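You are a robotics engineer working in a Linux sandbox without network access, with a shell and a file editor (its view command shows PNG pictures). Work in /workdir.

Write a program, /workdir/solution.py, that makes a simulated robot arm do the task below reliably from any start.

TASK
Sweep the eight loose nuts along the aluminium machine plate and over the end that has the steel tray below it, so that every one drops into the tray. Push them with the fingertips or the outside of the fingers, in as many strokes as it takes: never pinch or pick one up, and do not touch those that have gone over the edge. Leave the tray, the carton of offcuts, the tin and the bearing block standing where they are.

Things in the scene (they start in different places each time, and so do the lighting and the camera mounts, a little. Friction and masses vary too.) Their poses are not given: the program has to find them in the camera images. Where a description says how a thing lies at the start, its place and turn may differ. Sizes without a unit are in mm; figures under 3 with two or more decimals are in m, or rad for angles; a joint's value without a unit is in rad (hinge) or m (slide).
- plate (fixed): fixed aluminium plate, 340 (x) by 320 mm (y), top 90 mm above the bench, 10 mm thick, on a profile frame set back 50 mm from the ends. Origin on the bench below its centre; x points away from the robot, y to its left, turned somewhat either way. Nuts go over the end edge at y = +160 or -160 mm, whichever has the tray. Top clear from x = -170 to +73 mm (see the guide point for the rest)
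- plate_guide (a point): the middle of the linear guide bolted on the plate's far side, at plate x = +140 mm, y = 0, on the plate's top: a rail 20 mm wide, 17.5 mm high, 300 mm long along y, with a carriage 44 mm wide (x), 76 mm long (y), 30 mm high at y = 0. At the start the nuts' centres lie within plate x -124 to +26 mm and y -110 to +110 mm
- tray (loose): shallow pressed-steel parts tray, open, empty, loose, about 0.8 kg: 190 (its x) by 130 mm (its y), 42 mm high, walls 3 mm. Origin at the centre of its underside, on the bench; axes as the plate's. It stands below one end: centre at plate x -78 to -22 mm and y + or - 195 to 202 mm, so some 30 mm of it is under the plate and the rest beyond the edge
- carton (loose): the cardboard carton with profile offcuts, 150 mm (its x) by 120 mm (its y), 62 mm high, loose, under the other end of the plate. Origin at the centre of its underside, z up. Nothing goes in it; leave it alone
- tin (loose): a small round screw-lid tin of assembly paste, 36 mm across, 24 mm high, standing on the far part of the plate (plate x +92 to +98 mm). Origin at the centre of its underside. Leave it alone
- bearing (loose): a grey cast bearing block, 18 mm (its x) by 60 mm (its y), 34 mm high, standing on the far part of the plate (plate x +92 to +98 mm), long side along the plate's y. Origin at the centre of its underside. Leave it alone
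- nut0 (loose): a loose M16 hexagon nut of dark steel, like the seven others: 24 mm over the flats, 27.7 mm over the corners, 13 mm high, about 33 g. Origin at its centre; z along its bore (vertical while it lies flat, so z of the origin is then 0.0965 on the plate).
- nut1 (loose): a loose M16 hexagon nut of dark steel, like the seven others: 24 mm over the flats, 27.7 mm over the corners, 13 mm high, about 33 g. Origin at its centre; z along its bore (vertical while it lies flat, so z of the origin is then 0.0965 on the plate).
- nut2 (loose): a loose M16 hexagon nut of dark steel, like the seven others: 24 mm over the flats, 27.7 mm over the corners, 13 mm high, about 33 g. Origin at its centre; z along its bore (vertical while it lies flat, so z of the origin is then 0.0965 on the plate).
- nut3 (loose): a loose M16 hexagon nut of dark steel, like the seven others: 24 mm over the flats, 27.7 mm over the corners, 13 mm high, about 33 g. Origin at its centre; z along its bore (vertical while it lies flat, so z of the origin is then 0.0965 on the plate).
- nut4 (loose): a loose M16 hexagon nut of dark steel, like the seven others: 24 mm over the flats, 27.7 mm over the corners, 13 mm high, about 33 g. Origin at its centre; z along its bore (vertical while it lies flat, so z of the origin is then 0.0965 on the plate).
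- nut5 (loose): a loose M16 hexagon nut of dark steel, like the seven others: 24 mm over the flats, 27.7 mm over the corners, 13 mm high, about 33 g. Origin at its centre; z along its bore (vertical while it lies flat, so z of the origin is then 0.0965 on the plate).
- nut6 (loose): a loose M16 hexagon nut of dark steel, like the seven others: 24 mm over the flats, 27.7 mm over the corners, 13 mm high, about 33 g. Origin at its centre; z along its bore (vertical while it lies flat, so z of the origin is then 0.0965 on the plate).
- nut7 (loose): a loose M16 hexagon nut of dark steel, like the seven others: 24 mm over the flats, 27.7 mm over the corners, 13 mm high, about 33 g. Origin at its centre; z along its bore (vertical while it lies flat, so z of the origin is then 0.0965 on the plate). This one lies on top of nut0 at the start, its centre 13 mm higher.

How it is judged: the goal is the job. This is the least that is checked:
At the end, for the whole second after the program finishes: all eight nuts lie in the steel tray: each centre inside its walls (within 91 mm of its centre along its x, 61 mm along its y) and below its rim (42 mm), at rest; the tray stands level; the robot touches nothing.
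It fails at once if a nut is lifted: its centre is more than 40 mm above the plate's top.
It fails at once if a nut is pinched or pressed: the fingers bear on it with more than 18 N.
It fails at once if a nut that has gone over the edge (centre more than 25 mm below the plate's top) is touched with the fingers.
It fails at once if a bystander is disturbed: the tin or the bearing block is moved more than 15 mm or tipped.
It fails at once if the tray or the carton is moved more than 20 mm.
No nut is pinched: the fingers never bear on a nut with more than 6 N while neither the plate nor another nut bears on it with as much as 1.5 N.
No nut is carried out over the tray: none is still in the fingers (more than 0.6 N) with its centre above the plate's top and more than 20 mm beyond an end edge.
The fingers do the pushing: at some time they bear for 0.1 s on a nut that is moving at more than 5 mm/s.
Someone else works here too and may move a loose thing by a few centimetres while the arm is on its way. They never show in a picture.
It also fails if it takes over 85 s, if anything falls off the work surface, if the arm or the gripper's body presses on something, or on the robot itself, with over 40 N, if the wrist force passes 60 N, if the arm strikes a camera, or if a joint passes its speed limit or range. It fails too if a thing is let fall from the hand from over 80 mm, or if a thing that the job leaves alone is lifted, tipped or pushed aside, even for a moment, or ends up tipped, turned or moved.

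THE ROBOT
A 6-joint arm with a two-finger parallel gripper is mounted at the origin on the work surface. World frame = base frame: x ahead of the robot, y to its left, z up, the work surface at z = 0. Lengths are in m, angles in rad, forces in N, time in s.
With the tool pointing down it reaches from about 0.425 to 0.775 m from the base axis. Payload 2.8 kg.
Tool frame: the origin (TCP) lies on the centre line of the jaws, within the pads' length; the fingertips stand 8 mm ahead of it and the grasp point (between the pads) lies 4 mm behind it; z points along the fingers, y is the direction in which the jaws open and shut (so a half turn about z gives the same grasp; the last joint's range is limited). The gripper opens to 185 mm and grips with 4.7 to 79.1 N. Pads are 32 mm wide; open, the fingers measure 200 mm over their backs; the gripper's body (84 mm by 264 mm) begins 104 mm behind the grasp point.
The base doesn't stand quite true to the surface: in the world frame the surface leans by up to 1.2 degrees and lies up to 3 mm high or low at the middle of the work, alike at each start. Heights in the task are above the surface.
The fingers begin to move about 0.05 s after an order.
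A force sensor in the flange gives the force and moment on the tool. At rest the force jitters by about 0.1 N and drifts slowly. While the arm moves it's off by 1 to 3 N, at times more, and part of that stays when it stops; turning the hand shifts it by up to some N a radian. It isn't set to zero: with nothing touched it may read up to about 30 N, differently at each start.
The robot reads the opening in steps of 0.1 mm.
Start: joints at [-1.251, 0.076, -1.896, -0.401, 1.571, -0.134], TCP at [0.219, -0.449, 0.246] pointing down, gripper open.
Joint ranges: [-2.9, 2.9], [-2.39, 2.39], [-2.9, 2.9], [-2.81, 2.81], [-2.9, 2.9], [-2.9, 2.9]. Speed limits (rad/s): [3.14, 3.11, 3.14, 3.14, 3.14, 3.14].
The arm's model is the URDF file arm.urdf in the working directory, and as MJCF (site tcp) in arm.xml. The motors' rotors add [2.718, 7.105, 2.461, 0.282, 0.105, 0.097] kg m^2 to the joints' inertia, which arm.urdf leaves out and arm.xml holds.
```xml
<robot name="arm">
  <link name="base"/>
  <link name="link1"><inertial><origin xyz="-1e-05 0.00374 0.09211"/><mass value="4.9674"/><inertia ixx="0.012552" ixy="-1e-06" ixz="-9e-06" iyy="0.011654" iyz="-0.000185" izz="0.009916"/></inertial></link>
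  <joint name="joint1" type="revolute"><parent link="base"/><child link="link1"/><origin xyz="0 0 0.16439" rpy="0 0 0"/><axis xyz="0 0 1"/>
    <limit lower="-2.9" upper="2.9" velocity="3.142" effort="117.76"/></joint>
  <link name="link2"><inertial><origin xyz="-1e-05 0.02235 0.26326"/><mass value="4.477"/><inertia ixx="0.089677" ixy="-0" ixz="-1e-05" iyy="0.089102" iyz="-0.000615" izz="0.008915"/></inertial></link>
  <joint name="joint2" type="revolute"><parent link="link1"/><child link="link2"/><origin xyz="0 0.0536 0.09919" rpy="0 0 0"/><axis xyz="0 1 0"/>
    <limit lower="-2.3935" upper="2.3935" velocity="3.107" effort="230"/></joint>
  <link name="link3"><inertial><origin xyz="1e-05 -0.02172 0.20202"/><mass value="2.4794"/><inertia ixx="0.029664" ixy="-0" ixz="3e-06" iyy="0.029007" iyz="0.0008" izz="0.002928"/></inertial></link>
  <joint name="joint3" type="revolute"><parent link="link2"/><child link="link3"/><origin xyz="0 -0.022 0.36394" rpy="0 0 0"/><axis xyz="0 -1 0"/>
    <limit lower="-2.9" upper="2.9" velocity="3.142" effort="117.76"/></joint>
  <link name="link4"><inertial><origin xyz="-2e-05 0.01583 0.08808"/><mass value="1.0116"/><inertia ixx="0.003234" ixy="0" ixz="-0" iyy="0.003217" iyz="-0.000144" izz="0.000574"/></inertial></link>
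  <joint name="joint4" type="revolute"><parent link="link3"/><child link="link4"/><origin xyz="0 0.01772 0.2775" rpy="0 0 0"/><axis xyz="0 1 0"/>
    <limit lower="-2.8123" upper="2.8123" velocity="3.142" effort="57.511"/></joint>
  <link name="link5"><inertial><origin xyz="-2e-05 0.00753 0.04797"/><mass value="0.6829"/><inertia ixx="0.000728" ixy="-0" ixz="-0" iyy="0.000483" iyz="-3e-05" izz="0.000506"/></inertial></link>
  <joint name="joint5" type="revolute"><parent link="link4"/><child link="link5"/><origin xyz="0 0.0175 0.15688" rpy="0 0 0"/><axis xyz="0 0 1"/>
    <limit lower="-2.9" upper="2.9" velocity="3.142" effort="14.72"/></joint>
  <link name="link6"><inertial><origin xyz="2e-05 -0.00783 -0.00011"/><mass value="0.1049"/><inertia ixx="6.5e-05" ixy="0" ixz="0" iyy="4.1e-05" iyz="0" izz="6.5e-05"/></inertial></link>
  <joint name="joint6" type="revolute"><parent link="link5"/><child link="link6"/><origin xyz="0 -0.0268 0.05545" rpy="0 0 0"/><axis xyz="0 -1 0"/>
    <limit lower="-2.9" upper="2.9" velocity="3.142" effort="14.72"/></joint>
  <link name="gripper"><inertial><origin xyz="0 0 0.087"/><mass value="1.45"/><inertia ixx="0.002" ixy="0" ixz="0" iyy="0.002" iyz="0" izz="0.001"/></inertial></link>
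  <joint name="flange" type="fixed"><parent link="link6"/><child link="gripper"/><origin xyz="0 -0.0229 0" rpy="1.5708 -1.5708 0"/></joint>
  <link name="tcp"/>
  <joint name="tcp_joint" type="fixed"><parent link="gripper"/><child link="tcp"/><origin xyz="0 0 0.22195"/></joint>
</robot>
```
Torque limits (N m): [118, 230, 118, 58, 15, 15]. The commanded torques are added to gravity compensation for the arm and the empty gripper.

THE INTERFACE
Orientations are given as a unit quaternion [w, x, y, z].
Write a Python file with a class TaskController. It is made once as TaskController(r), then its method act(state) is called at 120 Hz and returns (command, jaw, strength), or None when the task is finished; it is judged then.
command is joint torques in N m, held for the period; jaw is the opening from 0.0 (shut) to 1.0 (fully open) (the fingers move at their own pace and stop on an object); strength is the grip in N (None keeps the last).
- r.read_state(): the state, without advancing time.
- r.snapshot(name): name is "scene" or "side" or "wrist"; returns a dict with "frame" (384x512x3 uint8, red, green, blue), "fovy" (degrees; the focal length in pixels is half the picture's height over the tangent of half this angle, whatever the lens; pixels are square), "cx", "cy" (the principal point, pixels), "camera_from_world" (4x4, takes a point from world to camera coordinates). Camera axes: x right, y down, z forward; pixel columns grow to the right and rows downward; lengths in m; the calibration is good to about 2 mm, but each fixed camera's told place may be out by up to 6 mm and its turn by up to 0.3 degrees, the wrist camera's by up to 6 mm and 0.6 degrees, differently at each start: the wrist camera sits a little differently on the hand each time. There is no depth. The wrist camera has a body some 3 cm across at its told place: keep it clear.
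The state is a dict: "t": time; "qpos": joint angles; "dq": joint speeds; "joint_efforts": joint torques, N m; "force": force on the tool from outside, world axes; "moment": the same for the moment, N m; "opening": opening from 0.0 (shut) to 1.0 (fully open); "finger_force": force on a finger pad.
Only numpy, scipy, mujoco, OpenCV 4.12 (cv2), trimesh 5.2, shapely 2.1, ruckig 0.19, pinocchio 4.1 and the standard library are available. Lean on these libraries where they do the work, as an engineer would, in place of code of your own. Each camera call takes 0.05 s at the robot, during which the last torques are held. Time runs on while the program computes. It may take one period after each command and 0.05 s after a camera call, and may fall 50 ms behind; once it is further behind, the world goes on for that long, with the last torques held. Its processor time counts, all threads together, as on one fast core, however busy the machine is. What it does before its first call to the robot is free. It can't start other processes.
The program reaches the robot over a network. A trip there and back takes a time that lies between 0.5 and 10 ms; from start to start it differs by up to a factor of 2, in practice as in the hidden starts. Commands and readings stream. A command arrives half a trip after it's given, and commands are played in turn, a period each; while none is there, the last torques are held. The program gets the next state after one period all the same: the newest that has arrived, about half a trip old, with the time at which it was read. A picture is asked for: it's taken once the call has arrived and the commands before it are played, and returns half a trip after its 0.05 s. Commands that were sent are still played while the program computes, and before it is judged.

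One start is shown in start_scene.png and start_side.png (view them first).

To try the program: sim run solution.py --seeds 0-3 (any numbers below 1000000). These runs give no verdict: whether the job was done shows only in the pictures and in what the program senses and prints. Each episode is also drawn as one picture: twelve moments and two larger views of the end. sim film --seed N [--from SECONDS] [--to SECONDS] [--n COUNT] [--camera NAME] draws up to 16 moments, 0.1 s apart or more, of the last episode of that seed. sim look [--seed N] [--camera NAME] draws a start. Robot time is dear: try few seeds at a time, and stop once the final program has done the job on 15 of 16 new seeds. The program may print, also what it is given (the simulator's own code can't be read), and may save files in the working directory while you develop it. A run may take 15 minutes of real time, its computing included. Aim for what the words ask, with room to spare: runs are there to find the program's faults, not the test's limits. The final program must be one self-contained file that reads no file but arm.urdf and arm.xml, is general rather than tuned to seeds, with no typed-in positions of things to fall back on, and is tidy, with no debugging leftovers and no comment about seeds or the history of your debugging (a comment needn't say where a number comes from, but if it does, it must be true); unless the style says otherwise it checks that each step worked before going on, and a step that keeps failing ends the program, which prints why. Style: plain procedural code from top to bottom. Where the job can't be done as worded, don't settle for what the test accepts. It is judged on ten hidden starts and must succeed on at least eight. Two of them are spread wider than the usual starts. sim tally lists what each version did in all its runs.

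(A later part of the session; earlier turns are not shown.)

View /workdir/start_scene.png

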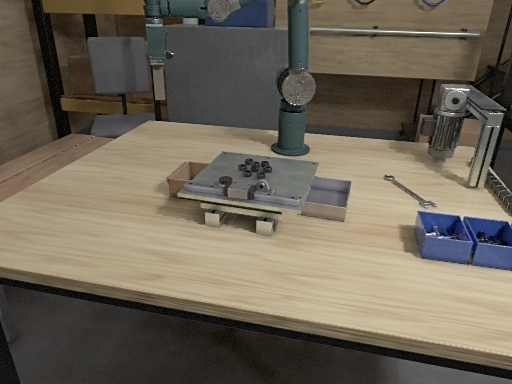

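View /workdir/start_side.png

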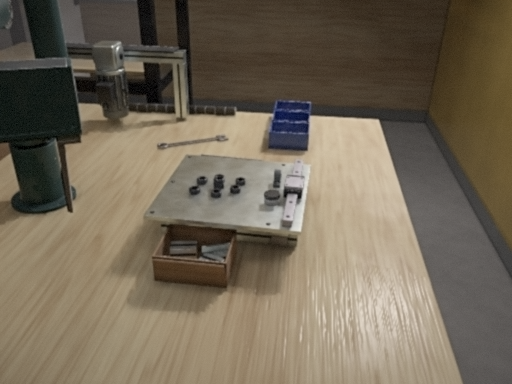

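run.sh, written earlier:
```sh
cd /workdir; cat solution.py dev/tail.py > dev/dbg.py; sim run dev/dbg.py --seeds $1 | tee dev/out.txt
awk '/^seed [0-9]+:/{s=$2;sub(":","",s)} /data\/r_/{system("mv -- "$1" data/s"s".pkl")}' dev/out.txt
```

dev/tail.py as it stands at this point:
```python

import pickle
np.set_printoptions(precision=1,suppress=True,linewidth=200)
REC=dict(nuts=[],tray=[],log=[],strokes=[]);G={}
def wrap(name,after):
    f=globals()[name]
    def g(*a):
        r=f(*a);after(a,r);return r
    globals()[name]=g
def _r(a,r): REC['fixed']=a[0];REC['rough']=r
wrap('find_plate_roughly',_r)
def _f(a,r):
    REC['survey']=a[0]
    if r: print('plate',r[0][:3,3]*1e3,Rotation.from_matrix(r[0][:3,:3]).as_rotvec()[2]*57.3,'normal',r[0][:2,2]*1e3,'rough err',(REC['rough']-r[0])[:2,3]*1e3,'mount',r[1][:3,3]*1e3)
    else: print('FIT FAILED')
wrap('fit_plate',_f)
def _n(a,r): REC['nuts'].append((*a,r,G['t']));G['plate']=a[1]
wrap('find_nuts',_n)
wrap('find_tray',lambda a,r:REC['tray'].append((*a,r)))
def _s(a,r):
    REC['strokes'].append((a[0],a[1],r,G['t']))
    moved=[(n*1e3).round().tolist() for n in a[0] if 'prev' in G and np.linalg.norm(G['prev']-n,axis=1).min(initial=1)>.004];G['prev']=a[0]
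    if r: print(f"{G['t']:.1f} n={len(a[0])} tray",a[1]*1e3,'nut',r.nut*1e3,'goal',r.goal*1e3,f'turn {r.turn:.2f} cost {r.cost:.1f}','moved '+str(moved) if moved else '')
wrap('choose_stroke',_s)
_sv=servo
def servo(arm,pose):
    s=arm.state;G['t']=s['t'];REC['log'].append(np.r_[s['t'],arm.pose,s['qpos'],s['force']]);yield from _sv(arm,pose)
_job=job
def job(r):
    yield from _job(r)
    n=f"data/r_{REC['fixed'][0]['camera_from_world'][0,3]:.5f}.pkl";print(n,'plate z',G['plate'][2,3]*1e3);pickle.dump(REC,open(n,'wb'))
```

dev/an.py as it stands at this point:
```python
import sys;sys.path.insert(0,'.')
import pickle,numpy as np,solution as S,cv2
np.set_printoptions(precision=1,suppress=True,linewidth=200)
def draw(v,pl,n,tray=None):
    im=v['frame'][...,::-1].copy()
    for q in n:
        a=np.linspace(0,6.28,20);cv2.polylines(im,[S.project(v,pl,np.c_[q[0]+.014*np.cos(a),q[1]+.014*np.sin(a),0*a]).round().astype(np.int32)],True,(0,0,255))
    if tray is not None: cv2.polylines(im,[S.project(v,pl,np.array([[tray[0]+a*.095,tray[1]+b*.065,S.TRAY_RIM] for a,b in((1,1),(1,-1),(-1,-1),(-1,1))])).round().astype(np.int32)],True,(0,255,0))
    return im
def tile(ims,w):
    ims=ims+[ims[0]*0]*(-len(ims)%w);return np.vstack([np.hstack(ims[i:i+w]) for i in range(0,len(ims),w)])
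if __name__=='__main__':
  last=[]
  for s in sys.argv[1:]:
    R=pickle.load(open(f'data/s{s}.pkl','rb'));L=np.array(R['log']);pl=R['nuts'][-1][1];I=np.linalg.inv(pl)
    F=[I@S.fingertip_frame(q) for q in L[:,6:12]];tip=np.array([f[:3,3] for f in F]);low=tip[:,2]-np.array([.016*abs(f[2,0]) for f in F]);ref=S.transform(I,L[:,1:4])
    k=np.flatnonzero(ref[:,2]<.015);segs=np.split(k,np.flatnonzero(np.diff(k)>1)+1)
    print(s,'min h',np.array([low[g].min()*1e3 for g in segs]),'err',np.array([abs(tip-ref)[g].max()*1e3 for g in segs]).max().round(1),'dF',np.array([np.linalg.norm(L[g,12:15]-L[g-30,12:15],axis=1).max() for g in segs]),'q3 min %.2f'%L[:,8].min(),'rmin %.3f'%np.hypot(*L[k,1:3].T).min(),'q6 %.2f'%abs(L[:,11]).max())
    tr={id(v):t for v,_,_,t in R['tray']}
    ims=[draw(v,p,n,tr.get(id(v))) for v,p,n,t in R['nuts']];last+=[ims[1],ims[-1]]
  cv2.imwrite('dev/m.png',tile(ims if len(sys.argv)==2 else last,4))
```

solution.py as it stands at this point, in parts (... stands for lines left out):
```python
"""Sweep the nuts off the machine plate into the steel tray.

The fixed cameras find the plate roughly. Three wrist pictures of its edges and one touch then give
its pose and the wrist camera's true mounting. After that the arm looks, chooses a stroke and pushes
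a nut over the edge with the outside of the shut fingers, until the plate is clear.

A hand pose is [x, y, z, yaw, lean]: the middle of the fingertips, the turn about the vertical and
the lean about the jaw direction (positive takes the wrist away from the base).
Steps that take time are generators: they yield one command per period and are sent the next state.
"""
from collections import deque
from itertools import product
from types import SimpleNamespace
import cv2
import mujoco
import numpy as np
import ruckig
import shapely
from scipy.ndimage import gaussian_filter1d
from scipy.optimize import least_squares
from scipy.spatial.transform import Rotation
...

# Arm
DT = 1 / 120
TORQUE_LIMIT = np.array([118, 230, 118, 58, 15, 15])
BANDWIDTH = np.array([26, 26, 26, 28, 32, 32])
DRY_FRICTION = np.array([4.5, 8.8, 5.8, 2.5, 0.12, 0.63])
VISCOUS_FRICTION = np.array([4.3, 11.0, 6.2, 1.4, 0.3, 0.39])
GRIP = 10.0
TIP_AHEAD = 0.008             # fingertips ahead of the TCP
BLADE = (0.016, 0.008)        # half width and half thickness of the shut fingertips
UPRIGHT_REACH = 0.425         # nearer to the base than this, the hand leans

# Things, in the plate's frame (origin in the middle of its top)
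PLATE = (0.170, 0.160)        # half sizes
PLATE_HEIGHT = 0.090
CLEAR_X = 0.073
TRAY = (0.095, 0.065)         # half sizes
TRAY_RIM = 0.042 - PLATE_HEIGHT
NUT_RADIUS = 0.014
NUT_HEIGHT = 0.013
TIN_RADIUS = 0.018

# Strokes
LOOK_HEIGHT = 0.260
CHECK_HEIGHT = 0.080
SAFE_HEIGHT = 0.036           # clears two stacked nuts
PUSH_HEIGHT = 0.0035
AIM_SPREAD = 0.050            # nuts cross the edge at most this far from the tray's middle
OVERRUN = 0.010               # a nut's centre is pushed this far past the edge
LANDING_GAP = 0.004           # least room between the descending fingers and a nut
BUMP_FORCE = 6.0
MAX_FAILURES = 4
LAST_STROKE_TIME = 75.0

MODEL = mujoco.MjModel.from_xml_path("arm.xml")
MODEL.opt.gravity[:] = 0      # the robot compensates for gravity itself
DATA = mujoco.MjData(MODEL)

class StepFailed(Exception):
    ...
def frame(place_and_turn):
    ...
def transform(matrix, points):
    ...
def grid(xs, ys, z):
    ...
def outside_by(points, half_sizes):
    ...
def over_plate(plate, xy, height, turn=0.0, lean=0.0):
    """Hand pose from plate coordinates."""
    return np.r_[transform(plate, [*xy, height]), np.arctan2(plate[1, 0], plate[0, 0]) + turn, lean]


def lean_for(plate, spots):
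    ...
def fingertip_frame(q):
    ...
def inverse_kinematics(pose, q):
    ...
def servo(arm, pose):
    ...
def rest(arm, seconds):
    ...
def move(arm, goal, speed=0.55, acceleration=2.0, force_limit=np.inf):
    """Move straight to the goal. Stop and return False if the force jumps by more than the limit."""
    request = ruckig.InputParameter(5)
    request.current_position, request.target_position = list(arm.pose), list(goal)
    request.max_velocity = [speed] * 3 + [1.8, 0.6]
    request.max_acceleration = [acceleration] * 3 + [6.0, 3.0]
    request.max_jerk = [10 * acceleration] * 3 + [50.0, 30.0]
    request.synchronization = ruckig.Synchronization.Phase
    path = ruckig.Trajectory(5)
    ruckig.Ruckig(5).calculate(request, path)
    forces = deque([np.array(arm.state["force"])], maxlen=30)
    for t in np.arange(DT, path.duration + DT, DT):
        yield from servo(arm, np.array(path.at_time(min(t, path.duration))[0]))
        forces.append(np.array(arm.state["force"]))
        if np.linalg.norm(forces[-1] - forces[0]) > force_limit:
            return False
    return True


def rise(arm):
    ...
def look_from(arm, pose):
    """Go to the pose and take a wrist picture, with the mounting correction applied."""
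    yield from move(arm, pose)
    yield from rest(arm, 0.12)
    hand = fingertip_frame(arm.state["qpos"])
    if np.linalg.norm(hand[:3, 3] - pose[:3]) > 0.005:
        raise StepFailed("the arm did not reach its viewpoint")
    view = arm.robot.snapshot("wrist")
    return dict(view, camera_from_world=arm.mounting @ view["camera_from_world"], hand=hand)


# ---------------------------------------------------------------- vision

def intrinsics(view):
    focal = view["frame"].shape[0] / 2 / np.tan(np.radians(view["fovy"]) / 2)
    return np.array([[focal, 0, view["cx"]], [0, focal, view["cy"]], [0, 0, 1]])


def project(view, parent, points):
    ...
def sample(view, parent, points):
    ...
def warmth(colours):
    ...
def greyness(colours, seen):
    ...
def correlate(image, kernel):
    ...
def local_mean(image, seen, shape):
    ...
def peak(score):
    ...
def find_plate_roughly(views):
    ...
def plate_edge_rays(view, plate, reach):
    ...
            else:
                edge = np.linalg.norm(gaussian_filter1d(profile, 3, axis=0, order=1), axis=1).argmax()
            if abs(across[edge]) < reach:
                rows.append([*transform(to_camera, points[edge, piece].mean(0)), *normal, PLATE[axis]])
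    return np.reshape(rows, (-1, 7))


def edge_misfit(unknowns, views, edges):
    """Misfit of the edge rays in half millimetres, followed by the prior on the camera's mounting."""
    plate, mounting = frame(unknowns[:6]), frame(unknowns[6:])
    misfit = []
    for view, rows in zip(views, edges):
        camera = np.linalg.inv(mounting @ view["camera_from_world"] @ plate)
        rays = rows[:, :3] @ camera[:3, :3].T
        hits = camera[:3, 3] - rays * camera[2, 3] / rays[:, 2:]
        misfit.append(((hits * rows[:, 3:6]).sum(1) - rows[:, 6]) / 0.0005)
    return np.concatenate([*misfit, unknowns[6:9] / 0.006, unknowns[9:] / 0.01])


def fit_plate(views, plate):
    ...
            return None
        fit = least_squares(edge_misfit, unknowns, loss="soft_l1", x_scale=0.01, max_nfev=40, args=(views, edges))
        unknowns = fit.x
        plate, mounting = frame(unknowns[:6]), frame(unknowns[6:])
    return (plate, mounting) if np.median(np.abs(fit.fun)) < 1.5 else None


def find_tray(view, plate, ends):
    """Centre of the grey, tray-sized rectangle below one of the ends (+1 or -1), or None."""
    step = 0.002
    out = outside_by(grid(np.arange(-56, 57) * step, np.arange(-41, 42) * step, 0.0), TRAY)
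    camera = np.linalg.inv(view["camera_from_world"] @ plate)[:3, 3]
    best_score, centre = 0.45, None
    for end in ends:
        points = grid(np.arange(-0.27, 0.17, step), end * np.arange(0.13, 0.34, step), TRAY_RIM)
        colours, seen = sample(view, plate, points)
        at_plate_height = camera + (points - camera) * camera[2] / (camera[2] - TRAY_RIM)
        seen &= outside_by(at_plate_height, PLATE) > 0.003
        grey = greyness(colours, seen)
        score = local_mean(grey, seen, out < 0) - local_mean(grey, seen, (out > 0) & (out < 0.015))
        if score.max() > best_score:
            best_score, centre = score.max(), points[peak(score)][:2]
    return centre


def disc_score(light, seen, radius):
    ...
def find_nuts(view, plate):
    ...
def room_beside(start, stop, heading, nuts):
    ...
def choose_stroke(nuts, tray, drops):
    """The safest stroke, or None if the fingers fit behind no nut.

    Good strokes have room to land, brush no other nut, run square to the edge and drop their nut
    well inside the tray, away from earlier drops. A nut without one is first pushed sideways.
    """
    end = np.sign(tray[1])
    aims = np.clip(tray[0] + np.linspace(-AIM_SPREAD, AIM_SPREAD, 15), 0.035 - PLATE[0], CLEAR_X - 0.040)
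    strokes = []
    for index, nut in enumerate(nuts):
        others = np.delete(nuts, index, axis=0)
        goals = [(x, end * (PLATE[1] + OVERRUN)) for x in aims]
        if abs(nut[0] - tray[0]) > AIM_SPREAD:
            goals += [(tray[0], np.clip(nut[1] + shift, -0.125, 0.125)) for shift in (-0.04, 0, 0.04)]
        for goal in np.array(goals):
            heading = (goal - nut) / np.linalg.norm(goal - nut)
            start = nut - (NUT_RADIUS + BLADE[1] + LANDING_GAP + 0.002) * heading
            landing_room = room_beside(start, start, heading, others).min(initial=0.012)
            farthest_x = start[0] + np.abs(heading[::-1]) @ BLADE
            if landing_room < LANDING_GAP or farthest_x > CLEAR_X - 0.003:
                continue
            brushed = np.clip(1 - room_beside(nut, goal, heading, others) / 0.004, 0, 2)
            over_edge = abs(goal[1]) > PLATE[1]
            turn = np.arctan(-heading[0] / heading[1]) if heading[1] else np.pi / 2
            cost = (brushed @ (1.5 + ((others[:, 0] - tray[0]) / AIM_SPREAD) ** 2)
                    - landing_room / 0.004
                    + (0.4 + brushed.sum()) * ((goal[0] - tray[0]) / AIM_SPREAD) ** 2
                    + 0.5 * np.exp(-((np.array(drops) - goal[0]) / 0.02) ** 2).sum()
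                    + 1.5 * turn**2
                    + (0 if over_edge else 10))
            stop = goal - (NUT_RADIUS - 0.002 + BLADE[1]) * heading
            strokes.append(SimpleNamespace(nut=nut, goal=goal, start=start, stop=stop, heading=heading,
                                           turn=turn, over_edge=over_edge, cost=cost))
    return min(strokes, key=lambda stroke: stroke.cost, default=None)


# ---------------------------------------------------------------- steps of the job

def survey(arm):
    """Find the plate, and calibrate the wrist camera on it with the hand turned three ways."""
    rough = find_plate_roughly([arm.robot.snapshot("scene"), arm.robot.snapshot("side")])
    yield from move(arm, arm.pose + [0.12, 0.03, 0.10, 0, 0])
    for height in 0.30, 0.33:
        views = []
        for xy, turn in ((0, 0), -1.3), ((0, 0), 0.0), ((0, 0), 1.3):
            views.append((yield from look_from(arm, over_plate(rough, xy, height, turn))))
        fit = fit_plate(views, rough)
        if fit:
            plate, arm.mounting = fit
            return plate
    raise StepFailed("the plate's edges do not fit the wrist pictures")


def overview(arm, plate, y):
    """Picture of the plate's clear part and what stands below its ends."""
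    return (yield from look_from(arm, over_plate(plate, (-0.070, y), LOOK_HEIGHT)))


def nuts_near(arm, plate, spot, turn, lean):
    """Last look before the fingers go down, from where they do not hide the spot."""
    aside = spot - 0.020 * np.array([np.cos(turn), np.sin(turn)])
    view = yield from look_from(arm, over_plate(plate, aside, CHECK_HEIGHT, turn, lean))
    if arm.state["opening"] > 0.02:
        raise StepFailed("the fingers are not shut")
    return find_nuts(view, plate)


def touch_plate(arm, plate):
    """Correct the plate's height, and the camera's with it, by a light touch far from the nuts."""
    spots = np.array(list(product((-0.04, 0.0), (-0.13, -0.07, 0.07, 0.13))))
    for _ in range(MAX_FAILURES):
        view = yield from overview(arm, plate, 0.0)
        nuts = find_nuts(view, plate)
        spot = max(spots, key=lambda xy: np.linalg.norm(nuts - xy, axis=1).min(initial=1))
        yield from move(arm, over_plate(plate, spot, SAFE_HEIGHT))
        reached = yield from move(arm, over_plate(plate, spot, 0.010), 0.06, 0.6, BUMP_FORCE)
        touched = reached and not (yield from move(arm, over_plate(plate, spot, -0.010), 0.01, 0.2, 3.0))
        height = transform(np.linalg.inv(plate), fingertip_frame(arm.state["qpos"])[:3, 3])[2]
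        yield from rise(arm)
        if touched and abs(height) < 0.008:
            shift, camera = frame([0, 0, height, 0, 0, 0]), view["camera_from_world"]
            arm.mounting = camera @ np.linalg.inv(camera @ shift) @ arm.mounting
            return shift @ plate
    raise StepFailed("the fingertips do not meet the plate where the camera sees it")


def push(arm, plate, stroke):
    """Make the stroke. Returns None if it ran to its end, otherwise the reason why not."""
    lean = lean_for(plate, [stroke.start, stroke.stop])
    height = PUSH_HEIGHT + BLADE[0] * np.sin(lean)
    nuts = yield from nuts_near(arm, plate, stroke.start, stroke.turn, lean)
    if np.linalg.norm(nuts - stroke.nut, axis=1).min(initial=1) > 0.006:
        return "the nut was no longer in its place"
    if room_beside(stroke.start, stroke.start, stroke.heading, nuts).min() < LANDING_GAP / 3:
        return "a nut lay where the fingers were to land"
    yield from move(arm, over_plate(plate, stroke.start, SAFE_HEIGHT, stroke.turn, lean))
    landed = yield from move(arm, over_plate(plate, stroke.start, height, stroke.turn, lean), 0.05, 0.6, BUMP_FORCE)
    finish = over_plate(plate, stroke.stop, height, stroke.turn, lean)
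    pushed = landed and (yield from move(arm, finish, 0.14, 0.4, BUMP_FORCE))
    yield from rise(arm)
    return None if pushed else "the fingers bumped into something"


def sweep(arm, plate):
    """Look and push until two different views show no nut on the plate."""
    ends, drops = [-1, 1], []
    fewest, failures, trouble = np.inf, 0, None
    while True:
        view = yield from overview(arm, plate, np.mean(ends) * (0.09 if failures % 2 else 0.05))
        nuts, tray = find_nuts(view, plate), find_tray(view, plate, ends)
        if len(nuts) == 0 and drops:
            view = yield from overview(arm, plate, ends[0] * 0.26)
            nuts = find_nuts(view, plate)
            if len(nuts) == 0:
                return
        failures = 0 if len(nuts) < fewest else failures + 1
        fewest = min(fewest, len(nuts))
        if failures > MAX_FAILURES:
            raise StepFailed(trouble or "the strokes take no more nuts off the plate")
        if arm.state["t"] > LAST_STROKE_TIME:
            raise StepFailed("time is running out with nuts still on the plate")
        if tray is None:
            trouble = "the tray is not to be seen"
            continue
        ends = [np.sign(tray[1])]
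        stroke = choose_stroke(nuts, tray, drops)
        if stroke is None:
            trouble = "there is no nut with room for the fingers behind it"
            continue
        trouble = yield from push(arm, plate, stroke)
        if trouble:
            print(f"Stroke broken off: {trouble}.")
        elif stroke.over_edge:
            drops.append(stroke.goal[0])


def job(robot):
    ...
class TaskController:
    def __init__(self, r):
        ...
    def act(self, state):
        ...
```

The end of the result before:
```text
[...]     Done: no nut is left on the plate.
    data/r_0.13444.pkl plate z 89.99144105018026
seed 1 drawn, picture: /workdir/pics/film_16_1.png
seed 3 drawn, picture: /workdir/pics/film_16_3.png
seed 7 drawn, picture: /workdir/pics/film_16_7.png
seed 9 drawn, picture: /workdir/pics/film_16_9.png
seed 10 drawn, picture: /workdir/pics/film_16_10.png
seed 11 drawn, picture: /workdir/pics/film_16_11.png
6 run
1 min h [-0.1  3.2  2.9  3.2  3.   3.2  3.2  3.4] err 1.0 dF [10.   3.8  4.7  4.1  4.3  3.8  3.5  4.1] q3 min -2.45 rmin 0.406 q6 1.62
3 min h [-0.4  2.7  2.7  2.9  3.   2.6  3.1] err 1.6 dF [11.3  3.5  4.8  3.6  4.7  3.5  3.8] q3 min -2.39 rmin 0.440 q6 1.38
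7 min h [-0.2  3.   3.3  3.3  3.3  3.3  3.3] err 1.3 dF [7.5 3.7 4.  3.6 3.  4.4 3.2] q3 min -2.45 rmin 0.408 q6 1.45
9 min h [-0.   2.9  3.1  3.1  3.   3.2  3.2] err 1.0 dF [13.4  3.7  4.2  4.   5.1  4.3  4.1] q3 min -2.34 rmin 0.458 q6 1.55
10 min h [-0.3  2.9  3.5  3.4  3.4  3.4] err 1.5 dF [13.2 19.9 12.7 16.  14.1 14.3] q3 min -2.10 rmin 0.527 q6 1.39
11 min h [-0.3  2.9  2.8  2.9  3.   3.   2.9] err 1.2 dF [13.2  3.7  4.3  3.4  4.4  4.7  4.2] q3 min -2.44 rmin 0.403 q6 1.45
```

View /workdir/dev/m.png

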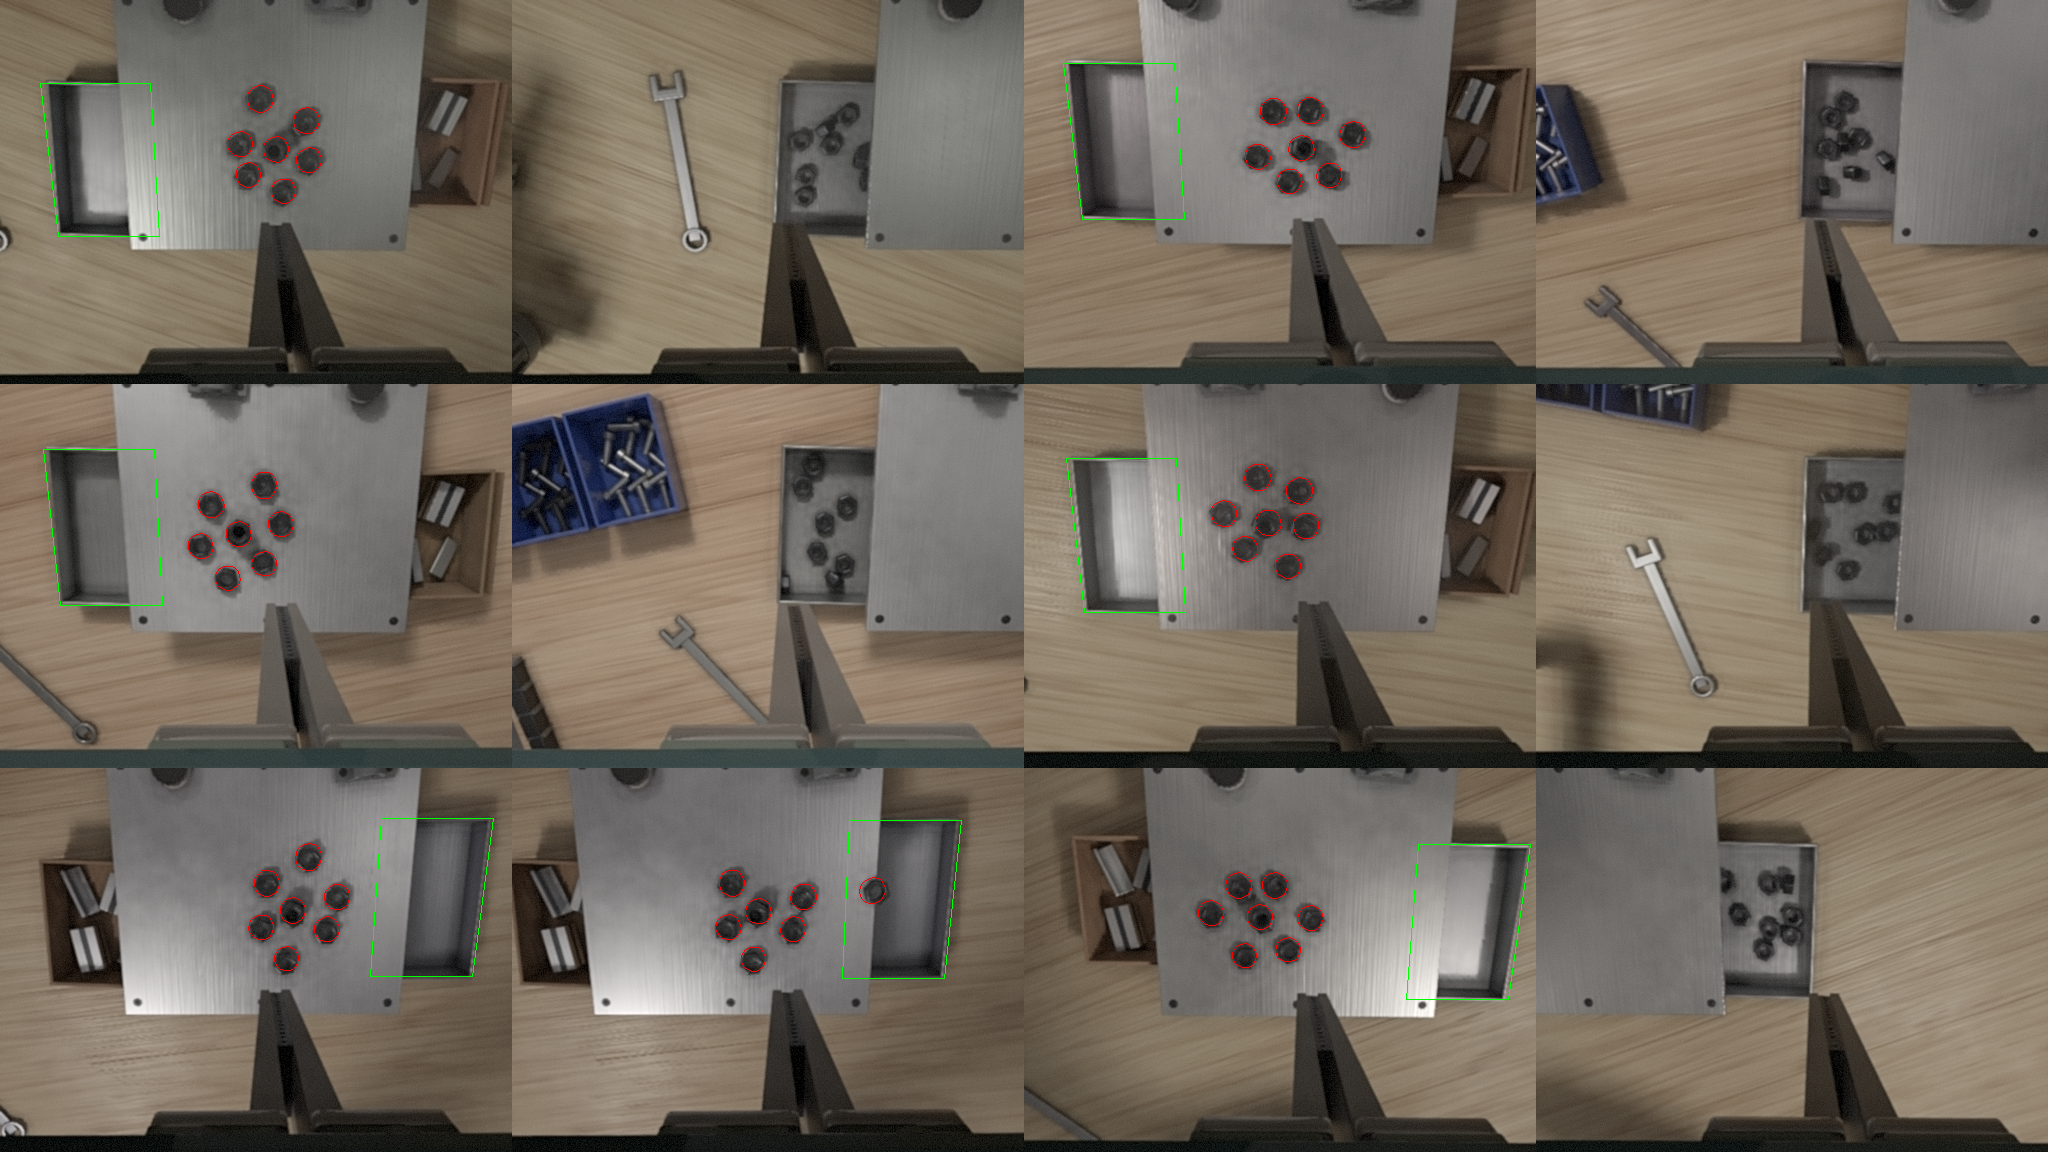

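```bash
cd /workdir; python - <<'E'
s=open('solution.py').read()
def rep(a,b):
    global s
    assert s.count(a)==1,a
    s=s.replace(a,b)
def between(a,b,new):
    global s
    i,j=s.index(a),s.index(b);s=s[:i]+new+s[j:]
rep("""Three wrist pictures of its edges and one touch then give
its pose""","""Wrist pictures of its edges and four light touches then give
its pose""")
between("def edge_misfit","def find_tray",'''def plate_misfit(unknowns, views, edges, touches):
    """Misfit of the edge rays, the touched points and the camera's told mounting, each over its usual error."""
    plate, mounting = frame(unknowns[:6]), frame(unknowns[6:])
    misfit = [transform(np.linalg.inv(plate), touches)[:, 2] / 0.00005, unknowns[6:9] / 0.006, unknowns[9:] / 0.01]
    for view, rows in zip(views, edges):
        camera = np.linalg.inv(mounting @ view["camera_from_world"] @ plate)
        rays = rows[:, :3] @ camera[:3, :3].T
        hits = camera[:3, 3] - rays * camera[2, 3] / rays[:, 2:]
        misfit.append(((hits * rows[:, 3:6]).sum(1) - rows[:, 6]) / 0.0005)
    return np.concatenate(misfit)


def fit_plate(views, plate, touches=()):
    """Plate frame and correction of the wrist camera's mounting, or None if the measurements disagree."""
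    touches = np.reshape(touches, (-1, 3))
    unknowns = np.r_[plate[:3, 3], Rotation.from_matrix(plate[:3, :3]).as_rotvec(), np.zeros(6)]
    mounting = np.eye(4)
    for reach in 0.030, 0.005, 0.003:
        corrected = [dict(view, camera_from_world=mounting @ view["camera_from_world"]) for view in views]
        edges = [plate_edge_rays(view, plate, reach) for view in corrected]
        if min(map(len, edges)) < 8:
            return None
        fit = least_squares(plate_misfit, unknowns, loss="soft_l1", x_scale=0.01, max_nfev=40,
                            args=(views, edges, touches))
        unknowns = fit.x
        plate, mounting = frame(unknowns[:6]), frame(unknowns[6:])
    off_plane = np.abs(transform(np.linalg.inv(plate), touches)[:, 2]).max(initial=0)
    return (plate, mounting) if np.median(np.abs(fit.fun)) < 1.5 and off_plane < 0.001 else None


''')
between("            brushed = np.clip","            stop = goal","""            over_edge = abs(goal[1]) > PLATE[1]
            drop = goal[0] + FLIGHT * heading[0]
            if over_edge and abs(drop - tray[0]) > AIM_SPREAD:
                continue
            brushed = np.clip(1 - room_beside(nut, goal, heading, others) / 0.004, 0, 2)
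            across = np.array([heading[1], -heading[0]])
            strays = drop + 2 * NUT_RADIUS * np.sign((others - nut) @ across) * across[0]
            stray_risk = ((others[:, 0] - tray[0]) ** 2 + (strays - tray[0]) ** 2) / AIM_SPREAD**2
            turn = np.arctan(-heading[0] / heading[1]) if heading[1] else np.pi / 2
            cost = (brushed @ (1.5 + stray_risk)
                    - landing_room / LANDING_GAP
                    + 0.4 * ((drop - tray[0]) / AIM_SPREAD) ** 2
                    + 0.5 * np.exp(-((np.array(drops) - drop) / 0.02) ** 2).sum()
                    + 1.5 * turn**2
                    + (0 if over_edge else 12))
""")
rep("SimpleNamespace(nut=nut, goal=goal, start","SimpleNamespace(nut=nut, drop=drop, start")
rep("drops.append(stroke.goal[0])","drops.append(stroke.drop)")
rep("AIM_SPREAD = 0.050            # nuts cross the edge at most this far from the tray's middle\n","AIM_SPREAD = 0.045            # a nut is aimed at most this far from the tray's middle\nFLIGHT = 0.025                # allowance for how far a nut travels on as it falls\n")
between("def survey","def push",'''def overview(arm, plate, y):
    """Picture of the plate's clear part and what stands below its ends."""
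    return (yield from look_from(arm, over_plate(plate, (-0.070, y), LOOK_HEIGHT)))


def touch(arm, plate, spot):
    """World point where the fingertips meet the plate at this spot, or None if they do not."""
    lean = lean_for(plate, [spot])
    yield from move(arm, over_plate(plate, spot, SAFE_HEIGHT, 0, lean))
    reached = yield from move(arm, over_plate(plate, spot, 0.011, 0, lean), 0.06, 0.6, BUMP_FORCE)
    touched = reached and not (yield from move(arm, over_plate(plate, spot, -0.011, 0, lean), 0.01, 0.2, TOUCH_FORCE))
    corners = transform(fingertip_frame(arm.state["qpos"]), [[-BLADE[0], 0, 0], [BLADE[0], 0, 0]])
    yield from rise(arm)
    return corners[corners[:, 2].argmin()] if touched else None


def survey(arm):
    """Measure the plate and calibrate the wrist camera on it, with the hand turned three ways."""
    rough = find_plate_roughly([arm.robot.snapshot("scene"), arm.robot.snapshot("side")])
    yield from move(arm, arm.pose + [0.12, 0.03, 0.10, 0, 0])      # up, and wide of the base
    for height in 0.30, 0.33:
        views = []
        for turn in -1.3, 0.0, 1.3:
            views.append((yield from look_from(arm, over_plate(rough, (0, 0.03 * turn), height, turn))))
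        views.append((yield from overview(arm, rough, 0.0)))
        fit = fit_plate(views, rough)
        if fit is None:
            continue
        plate = fit[0]
        nuts = find_nuts(views[-1], plate)
        touches = []
        for x, y in (0.01, 0.145), (-0.10, 0.145), (-0.10, -0.145), (0.01, -0.145):
            spots = [(x + shift, y) for shift in (0, -0.015, 0.015)]
            spot = max(spots, key=lambda xy: np.linalg.norm(nuts - xy, axis=1).min(initial=0.07))
            touches.append((yield from touch(arm, plate, spot)))
        touches = [point for point in touches if point is not None]
        fit = fit_plate(views, plate, touches) if len(touches) >= 3 else None
        if fit is not None:
            plate, arm.mounting = fit
            return plate
    raise StepFailed("the pictures and touches do not agree on where the plate is")


''')
between("    height = PUSH_HEIGHT +","    if np.linalg.norm(nuts - stroke.nut",'''    aside = stroke.start - 0.020 * np.array([np.cos(stroke.turn), np.sin(stroke.turn)])      # to see past the fingers
    view = yield from look_from(arm, over_plate(plate, aside, CHECK_HEIGHT, stroke.turn, lean))
    nuts = find_nuts(view, plate)
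    if arm.state["opening"] > 0.02:
        return "the fingers were not shut"
''')
between("    landed = yield","    yield from rise(arm)\n    return None if pushed",'''    start, stop = (over_plate(plate, xy, PUSH_HEIGHT, stroke.turn, lean) for xy in (stroke.start, stroke.stop))
    landed = yield from move(arm, start, 0.05, 0.6, BUMP_FORCE)
    pushed = landed and (yield from move(arm, stop, 0.14, 0.4, BUMP_FORCE))
''')
rep('''    """Hand pose from plate coordinates."""
    return np.r_[transform(plate, [*xy, height]), np''','''    """Hand pose from plate coordinates; the height is that of the fingertips' lower corner."""
    place = transform(plate, [*xy, height + BLADE[0] * np.sin(lean)])
    return np.r_[place, np''')
rep("BUMP_FORCE = 6.0\n","TOUCH_FORCE = 3.0\nBUMP_FORCE = 6.0\n")
rep("SAFE_HEIGHT = 0.036 ","SAFE_HEIGHT = 0.040 ")
rep("PUSH_HEIGHT = 0.0035","PUSH_HEIGHT = 0.0035")
rep("(0.09 if failures % 2 else 0.05)","(0.04 if failures % 2 else 0.08)")
open('solution.py','w').write(s)
t=open('dev/tail.py').read()
t=t.replace("'goal',r.goal*1e3","'drop %.0f'%(r.drop*1e3)").replace("'mount',r[1][:3,3]*1e3)","'mount',r[1][:3,3]*1e3,*([transform(np.linalg.inv(p),a[2])[:,2]*1e3 for p in (a[1],r[0])] if len(a)>2 else []))").replace("as_rotvec()[2]*57.3","as_rotvec()[2:]*57.3")
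open('dev/tail.py','w').write(t)
t=open('dev/an.py').read()
t=t.replace("k=np.flatnonzero(ref[:,2]<.015)","k=np.flatnonzero((ref[:,2]<.03)&(np.diff(ref[:,2],prepend=0)<1e-7))")
open('dev/an.py','w').write(t)
E
bash dev/run.sh 10,2,4,5; python dev/an.py 10 2 4 5
```

View /workdir/dev/m.png

```text
seed 10: stopped at 15.88 s: the program stopped with an error, or used up its computing time (15.88 s, 0.18 s of it while the program computed)
  peaks (forces smoothed over 0.04 s; joint_speed as a share of its limit): {'wrist_N': 6.45, 'joint_speed': 0.61}
  printed:
    Traceback (most recent call last):
      File "/workdir/dev/dbg.py", line 540, in act
        return self.steps.send(state)
               ~~~~~~~~~~~~~~~^^^^^^^
      File "/workdir/dev/dbg.py", line 572, in job
        yield from _job(r)
      File "/workdir/dev/dbg.py", line 525, in job
        plate = yield from touch_plate(arm, plate)
                           ^^^^^^^^^^^
    NameError: name 'touch_plate' is not defined. Did you mean: 'over_plate'?
    plate [549.5 -44.1  84.8] [-7.3] normal [-7.9  9.8] rough err [-4.5  4.1] mount [-1.4  2.1  0.4]
    plate [549.3 -43.9  90.4] [-7.4] normal [-11.   14.5] rough err [-4.3  3.9] mount [0.4 1.3 5.9] [5.  4.5 5.8 6.2] [ 0. -0.  0. -0.]
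seed 2: stopped at 4.44 s: the program stopped with an error, or used up its computing time (4.44 s, 0.05 s of it while the program computed)
  peaks (forces smoothed over 0.04 s; joint_speed as a share of its limit): {'wrist_N': 4.11, 'joint_speed': 0.75}
  printed:
    Traceback (most recent call last):
      File "/workdir/dev/dbg.py", line 540, in act
        return self.steps.send(state)
               ~~~~~~~~~~~~~~~^^^^^^^
      File "/workdir/dev/dbg.py", line 572, in job
        yield from _job(r)
      File "/workdir/dev/dbg.py", line 524, in job
        plate = yield from survey(arm)
                ^^^^^^^^^^^^^^^^^^^^^^
      File "/workdir/dev/dbg.py", line 444, in survey
        views.append((yield from overview(arm, rough, 0.0)))
                      ^^^^^^^^^^^^^^^^^^^^^^^^^^^^^^^^^^^^
      File "/workdir/dev/dbg.py", line 422, in overview
        return (yield from look_from(arm, over_plate(plate, (-0.070, y), LOOK_HEIGHT)))
                ^^^^^^^^^^^^^^^^^^^^^^^^^^^^^^^^^^^^^^^^^^^^^^^^^^^^^^^^^^^^^^^^^^^^^^
      File "/workdir/dev/dbg.py", line 177, in look_from
        yield from move(arm, pose)
      File "/workdir/dev/dbg.py", line 161, in move
        ruckig.Ruckig(5).calculate(request, path)
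        ~~~~~~~~~~~~~~~~~~~~~~~~~~^^^^^^^^^^^^^^^
    ruckig.RuckigError: 
    [ruckig] error in step 1, dof: 2 input: 
    inp.synchronization = Synchronization.Phase
    inp.current_position = [0.5070516627806234, -0.09790879586448867, 0.3900000000000001, 0.9858407346410205, 5.178481625803629e-51]
    inp.current_velocity = [0, 0, 0, 0, 0]
    inp.current_acceleration = [0, 0, 0, 0, 0]
    inp.target_position = [0.4284260438593396, -0.1133688103937533, 0.35, -0.3141592653589793, 0]
    inp.target_velocity = [0, 0, 0, 0, 0]
    inp.target_acceleration = [0, 0, 0, 0, 0]
    inp.max_velocity = [0.55, 0.55, 0.55, 1.8, 0.6]
    inp.max_acceleration = [2, 2, 2, 6, 3]
    inp.max_jerk = [20, 20, 20, 50, 30]
    inp.max_position = [inf, inf, inf, inf, inf]
    inp.min_position = [-inf, -inf, -inf, -inf, -inf]
seed 4: stopped at 15.17 s: the program stopped with an error, or used up its computing time (15.17 s, 0.19 s of it while the program computed)
  peaks (forces smoothed over 0.04 s; joint_speed as a share of its limit): {'wrist_N': 4.16, 'joint_speed': 0.62}
  printed:
    Traceback (most recent call last):
      File "/workdir/dev/dbg.py", line 540, in act
        return self.steps.send(state)
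               ~~~~~~~~~~~~~~~^^^^^^^
      File "/workdir/dev/dbg.py", line 572, in job
        yield from _job(r)
      File "/workdir/dev/dbg.py", line 525, in job
        plate = yield from touch_plate(arm, plate)
                           ^^^^^^^^^^^
    NameError: name 'touch_plate' is not defined. Did you mean: 'over_plate'?
    plate [577.  -43.5  83.6] [-9.5] normal [-11.8   9.7] rough err [-17.  -11.5] mount [-1.8 -1.5 -0.2]
    plate [577.1 -43.4  90.7] [-9.6] normal [-11.1  14.5] rough err [-17.1 -11.6] mount [ 0.4 -3.   6.7] [6.4 6.4 7.8 7.8] [ 0. -0.  0. -0.]
seed 5: stopped at 15.88 s: the program stopped with an error, or used up its computing time (15.88 s, 0.2 s of it while the program computed)
  peaks (forces smoothed over 0.04 s; joint_speed as a share of its limit): {'wrist_N': 4.14, 'joint_speed': 0.65}
  printed:
    Traceback (most recent call last):
      File "/workdir/dev/dbg.py", line 540, in act
        return self.steps.send(state)
               ~~~~~~~~~~~~~~~^^^^^^^
      File "/workdir/dev/dbg.py", line 572, in job
        yield from _job(r)
      File "/workdir/dev/dbg.py", line 525, in job
        plate = yield from touch_plate(arm, plate)
                           ^^^^^^^^^^^
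    NameError: name 'touch_plate' is not defined. Did you mean: 'over_plate'?
    plate [524.9  11.8  83.8] [-2.5] normal [-14.7   4.1] rough err [-4.9 -1.8] mount [-0.7 -4.3 -1.3]
    plate [525.   12.   89.3] [-2.9] normal [-11.2  14.4] rough err [-5. -2.] mount [ 4.7 -4.8  4. ] [4.  4.3 7.4 7. ] [-0.  0. -0.  0.]
seed 2 drawn, picture: /workdir/pics/film_20_2.png
seed 4 drawn, picture: /workdir/pics/film_20_4.png
seed 5 drawn, picture: /workdir/pics/film_20_5.png
seed 10 drawn, picture: /workdir/pics/film_20_10.png
4 run
10 min h [-0.3  2.9  3.5  3.5  3.4  3.4] err 0.6 dF [ 6.5  5.8 12.7  7.4 14.1  6.7] q3 min -2.10 rmin 0.527 q6 1.39
Traceback (most recent call last):
  File "/workdir/dev/an.py", line 15, in <module>
    R=pickle.load(open(f'data/s{s}.pkl','rb'));L=np.array(R['log']);pl=R['nuts'][-1][1];I=np.linalg.inv(pl)
                  ~~~~^^^^^^^^^^^^^^^^^^^^^^^
FileNotFoundError: [Errno 2] No such file or directory: 'data/s2.pkl'
```

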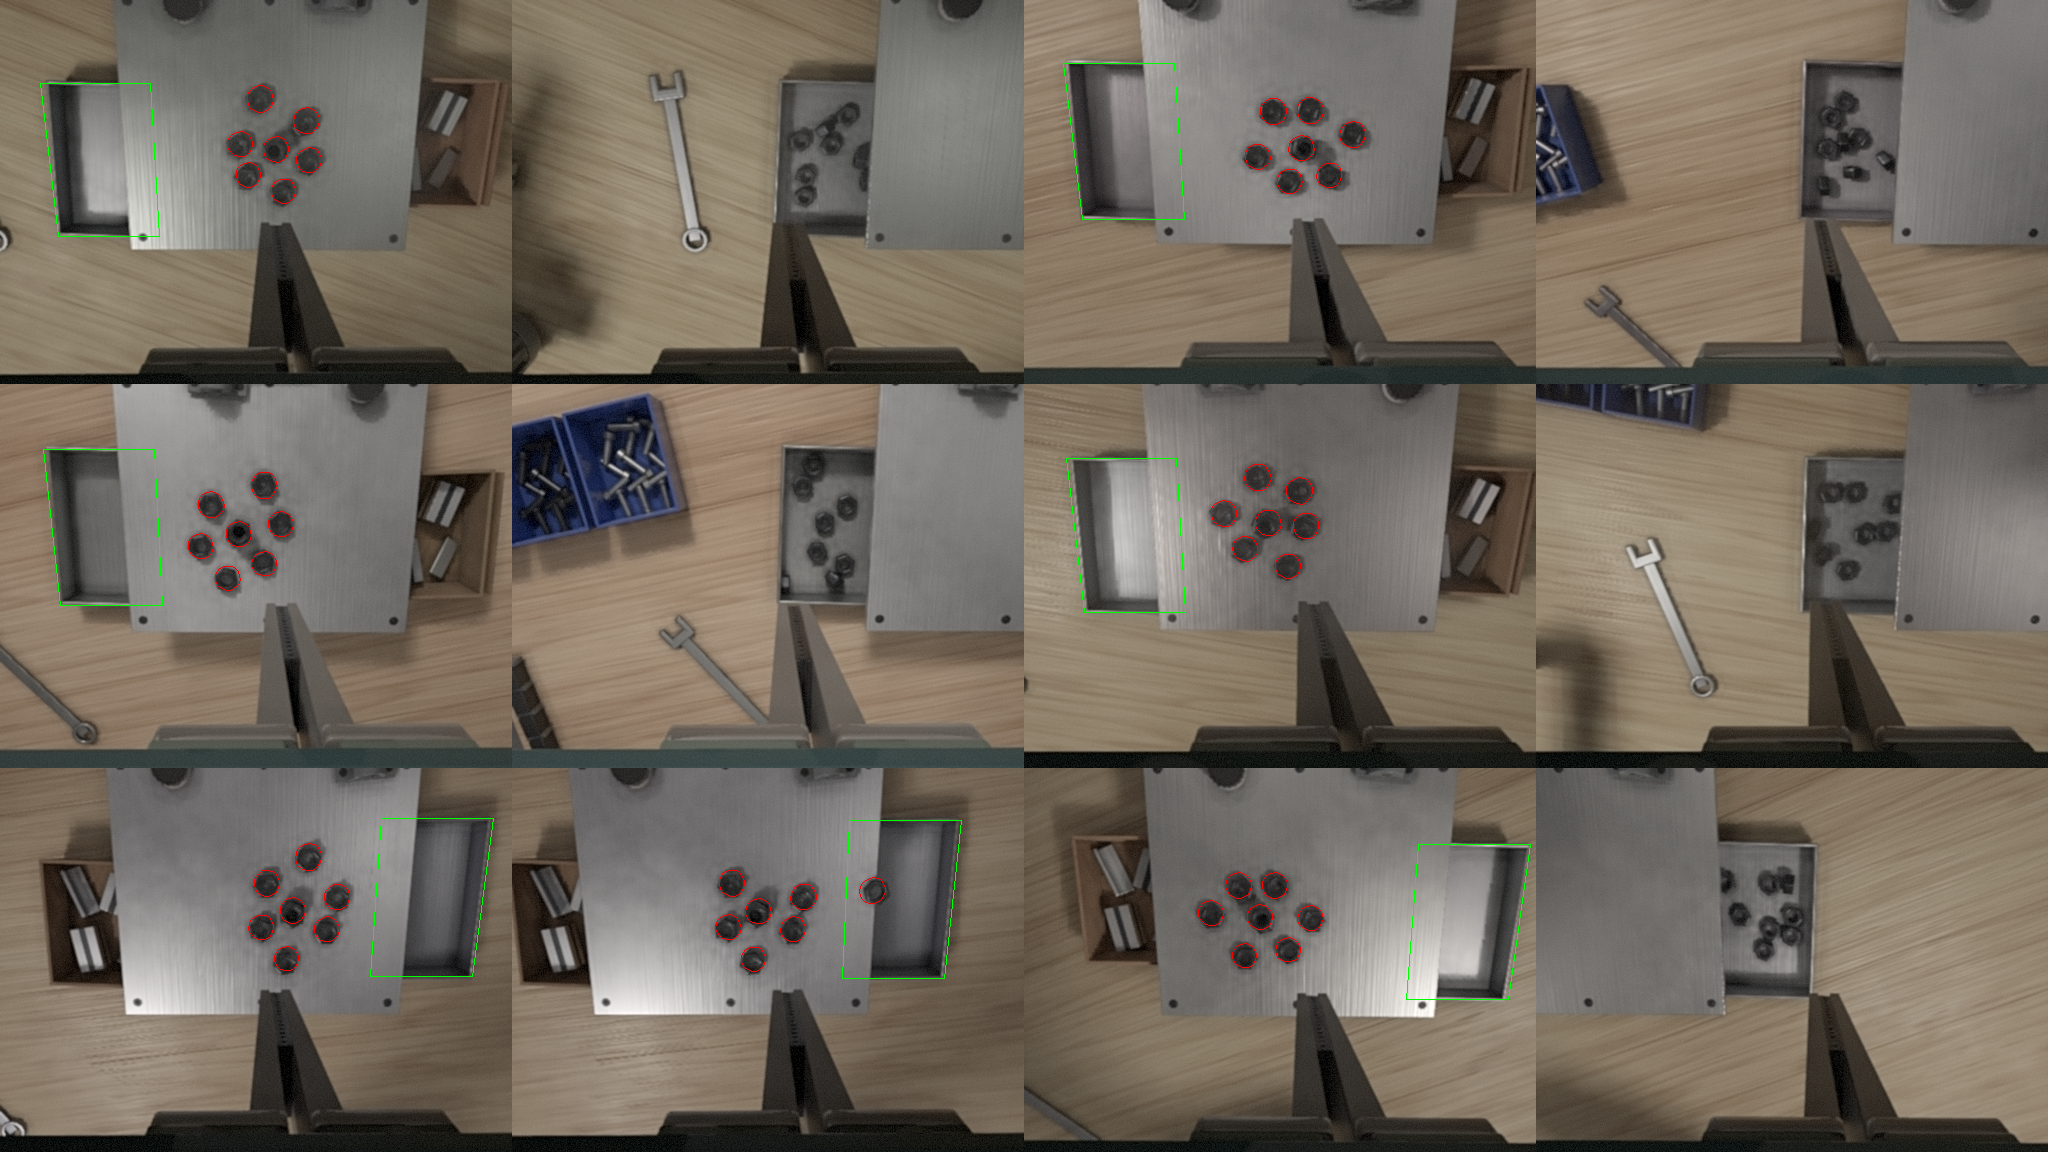

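```bash
cd /workdir; cat > dev/ed.py <<'E'
s=open('solution.py').read()
def rep(a,b):
    global s
    assert s.count(a)==1,a
    s=s.replace(a,b);open('solution.py','w').write(s)
def between(a,b,new):
    global s
    i,j=s.index(a),s.index(b);s=s[:i]+new+s[j:];open('solution.py','w').write(s)
E
python - <<'E'
exec(open('dev/ed.py').read())
rep("        plate = yield from touch_plate(arm, plate)\n","")
rep("[10 * acceleration] * 3 + [50.0, 30.0]","[limit / RAMP_TIME for limit in request.max_acceleration]")
rep("GRIP = 10.0\n","RAMP_TIME = 0.107             # to build up an acceleration\nGRIP = 10.0\n")
rep("spot, 0.011, 0","spot, 0.016, 0")
rep("""    view = arm.robot.snapshot("wrist")
    return dict(view, camera_from_world=arm.mounting @ view["camera_from_world"], hand=hand)
""","""    return remounted(dict(arm.robot.snapshot("wrist"), hand=hand), arm.mounting)
""")
rep("def intrinsics(view):",'''def remounted(view, mounting):
    """The view with its camera pose corrected."""
    return dict(view, camera_from_world=mounting @ view["camera_from_world"])


def intrinsics(view):''')
rep("""        corrected = [dict(view, camera_from_world=mounting @ view["camera_from_world"]) for view in views]
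        edges = [plate_edge_rays(view, plate, reach) for view in corrected]
""","""        edges = [plate_edge_rays(remounted(view, mounting), plate, reach) for view in views]
""")
rep("""        plate = fit[0]
        nuts = find_nuts(views[-1], plate)""","""        plate, mounting = fit
        nuts = find_nuts(remounted(views[-1], mounting), plate)""")
rep("0.030, 0.005, 0.003","0.035, 0.020, 0.005, 0.003")
rep("if min(map(len, edges)) < 8:","if min(map(len, edges)) < 5:")
E
python - <<'E'
import pickle,numpy as np,solution as S,ruckig,time
rng=np.random.default_rng(0);bad=0
for k in range(300000):
    v,a=[(.55,2),(.06,.6),(.01,.2),(.05,.6),(.14,.4)][k%5]
    r=ruckig.InputParameter(5);p=rng.uniform(-.5,.5,5);d=rng.uniform(-1,1,5)*[.3,.3,.3,2,.2]*(rng.random(5)<.6)
    if k%2: p=p.round(2);d=d.round(3)
    if k%7==0: d[3:]=rng.normal(size=2)*1e-16
    r.current_position=list(p);r.target_position=list(p+d);r.max_velocity=[v]*3+[1.8,.6];r.max_acceleration=[a]*3+[6,3];r.max_jerk=[l/S.RAMP_TIME for l in r.max_acceleration];r.synchronization=ruckig.Synchronization.Phase
    try: ruckig.Ruckig(5).calculate(r,ruckig.Trajectory(5))
    except Exception as e: bad+=1;last=(p,d,v)
print('ruckig failures',bad,last if bad else '')
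for s in 0,1,3,7,9,10,11:
    R=pickle.load(open(f'data/s{s}.pkl','rb'));ref=S.fit_plate(R['survey'],R['rough'])[0];o=[]
    for k in range(8):
        f=S.fit_plate(R['survey'],ref@S.frame([.04*np.cos(k*.785),.04*np.sin(k*.785),0,0,0,.08*(-1)**(k//2)]));o.append(None if f is None else round(float(np.linalg.norm((f[0]-ref)[:2,3])*1e3),1))
    print(s,o)
E
```

```text
ruckig failures 0 
0 [0.2, 0.0, 0.0, 0.0, 0.1, 0.0, 0.0, 0.0]
1 [0.1, 0.0, 0.0, 0.0, 0.0, 0.0, 29.1, 0.0]
3 [0.0, 0.0, 0.0, 0.0, 0.1, 0.1, 0.0, 0.0]
7 [0.1, 0.0, 0.1, 0.1, 0.0, 0.0, 30.0, 0.0]
9 [0.1, 0.1, 0.1, 0.1, 0.3, 0.0, 41.7, 0.1]
10 [0.1, 0.1, 0.1, 0.1, 0.1, 0.1, 30.2, 0.1]
11 [0.0, 0.1, 0.0, 0.1, 0.0, 0.1, 0.0, 0.1]
```

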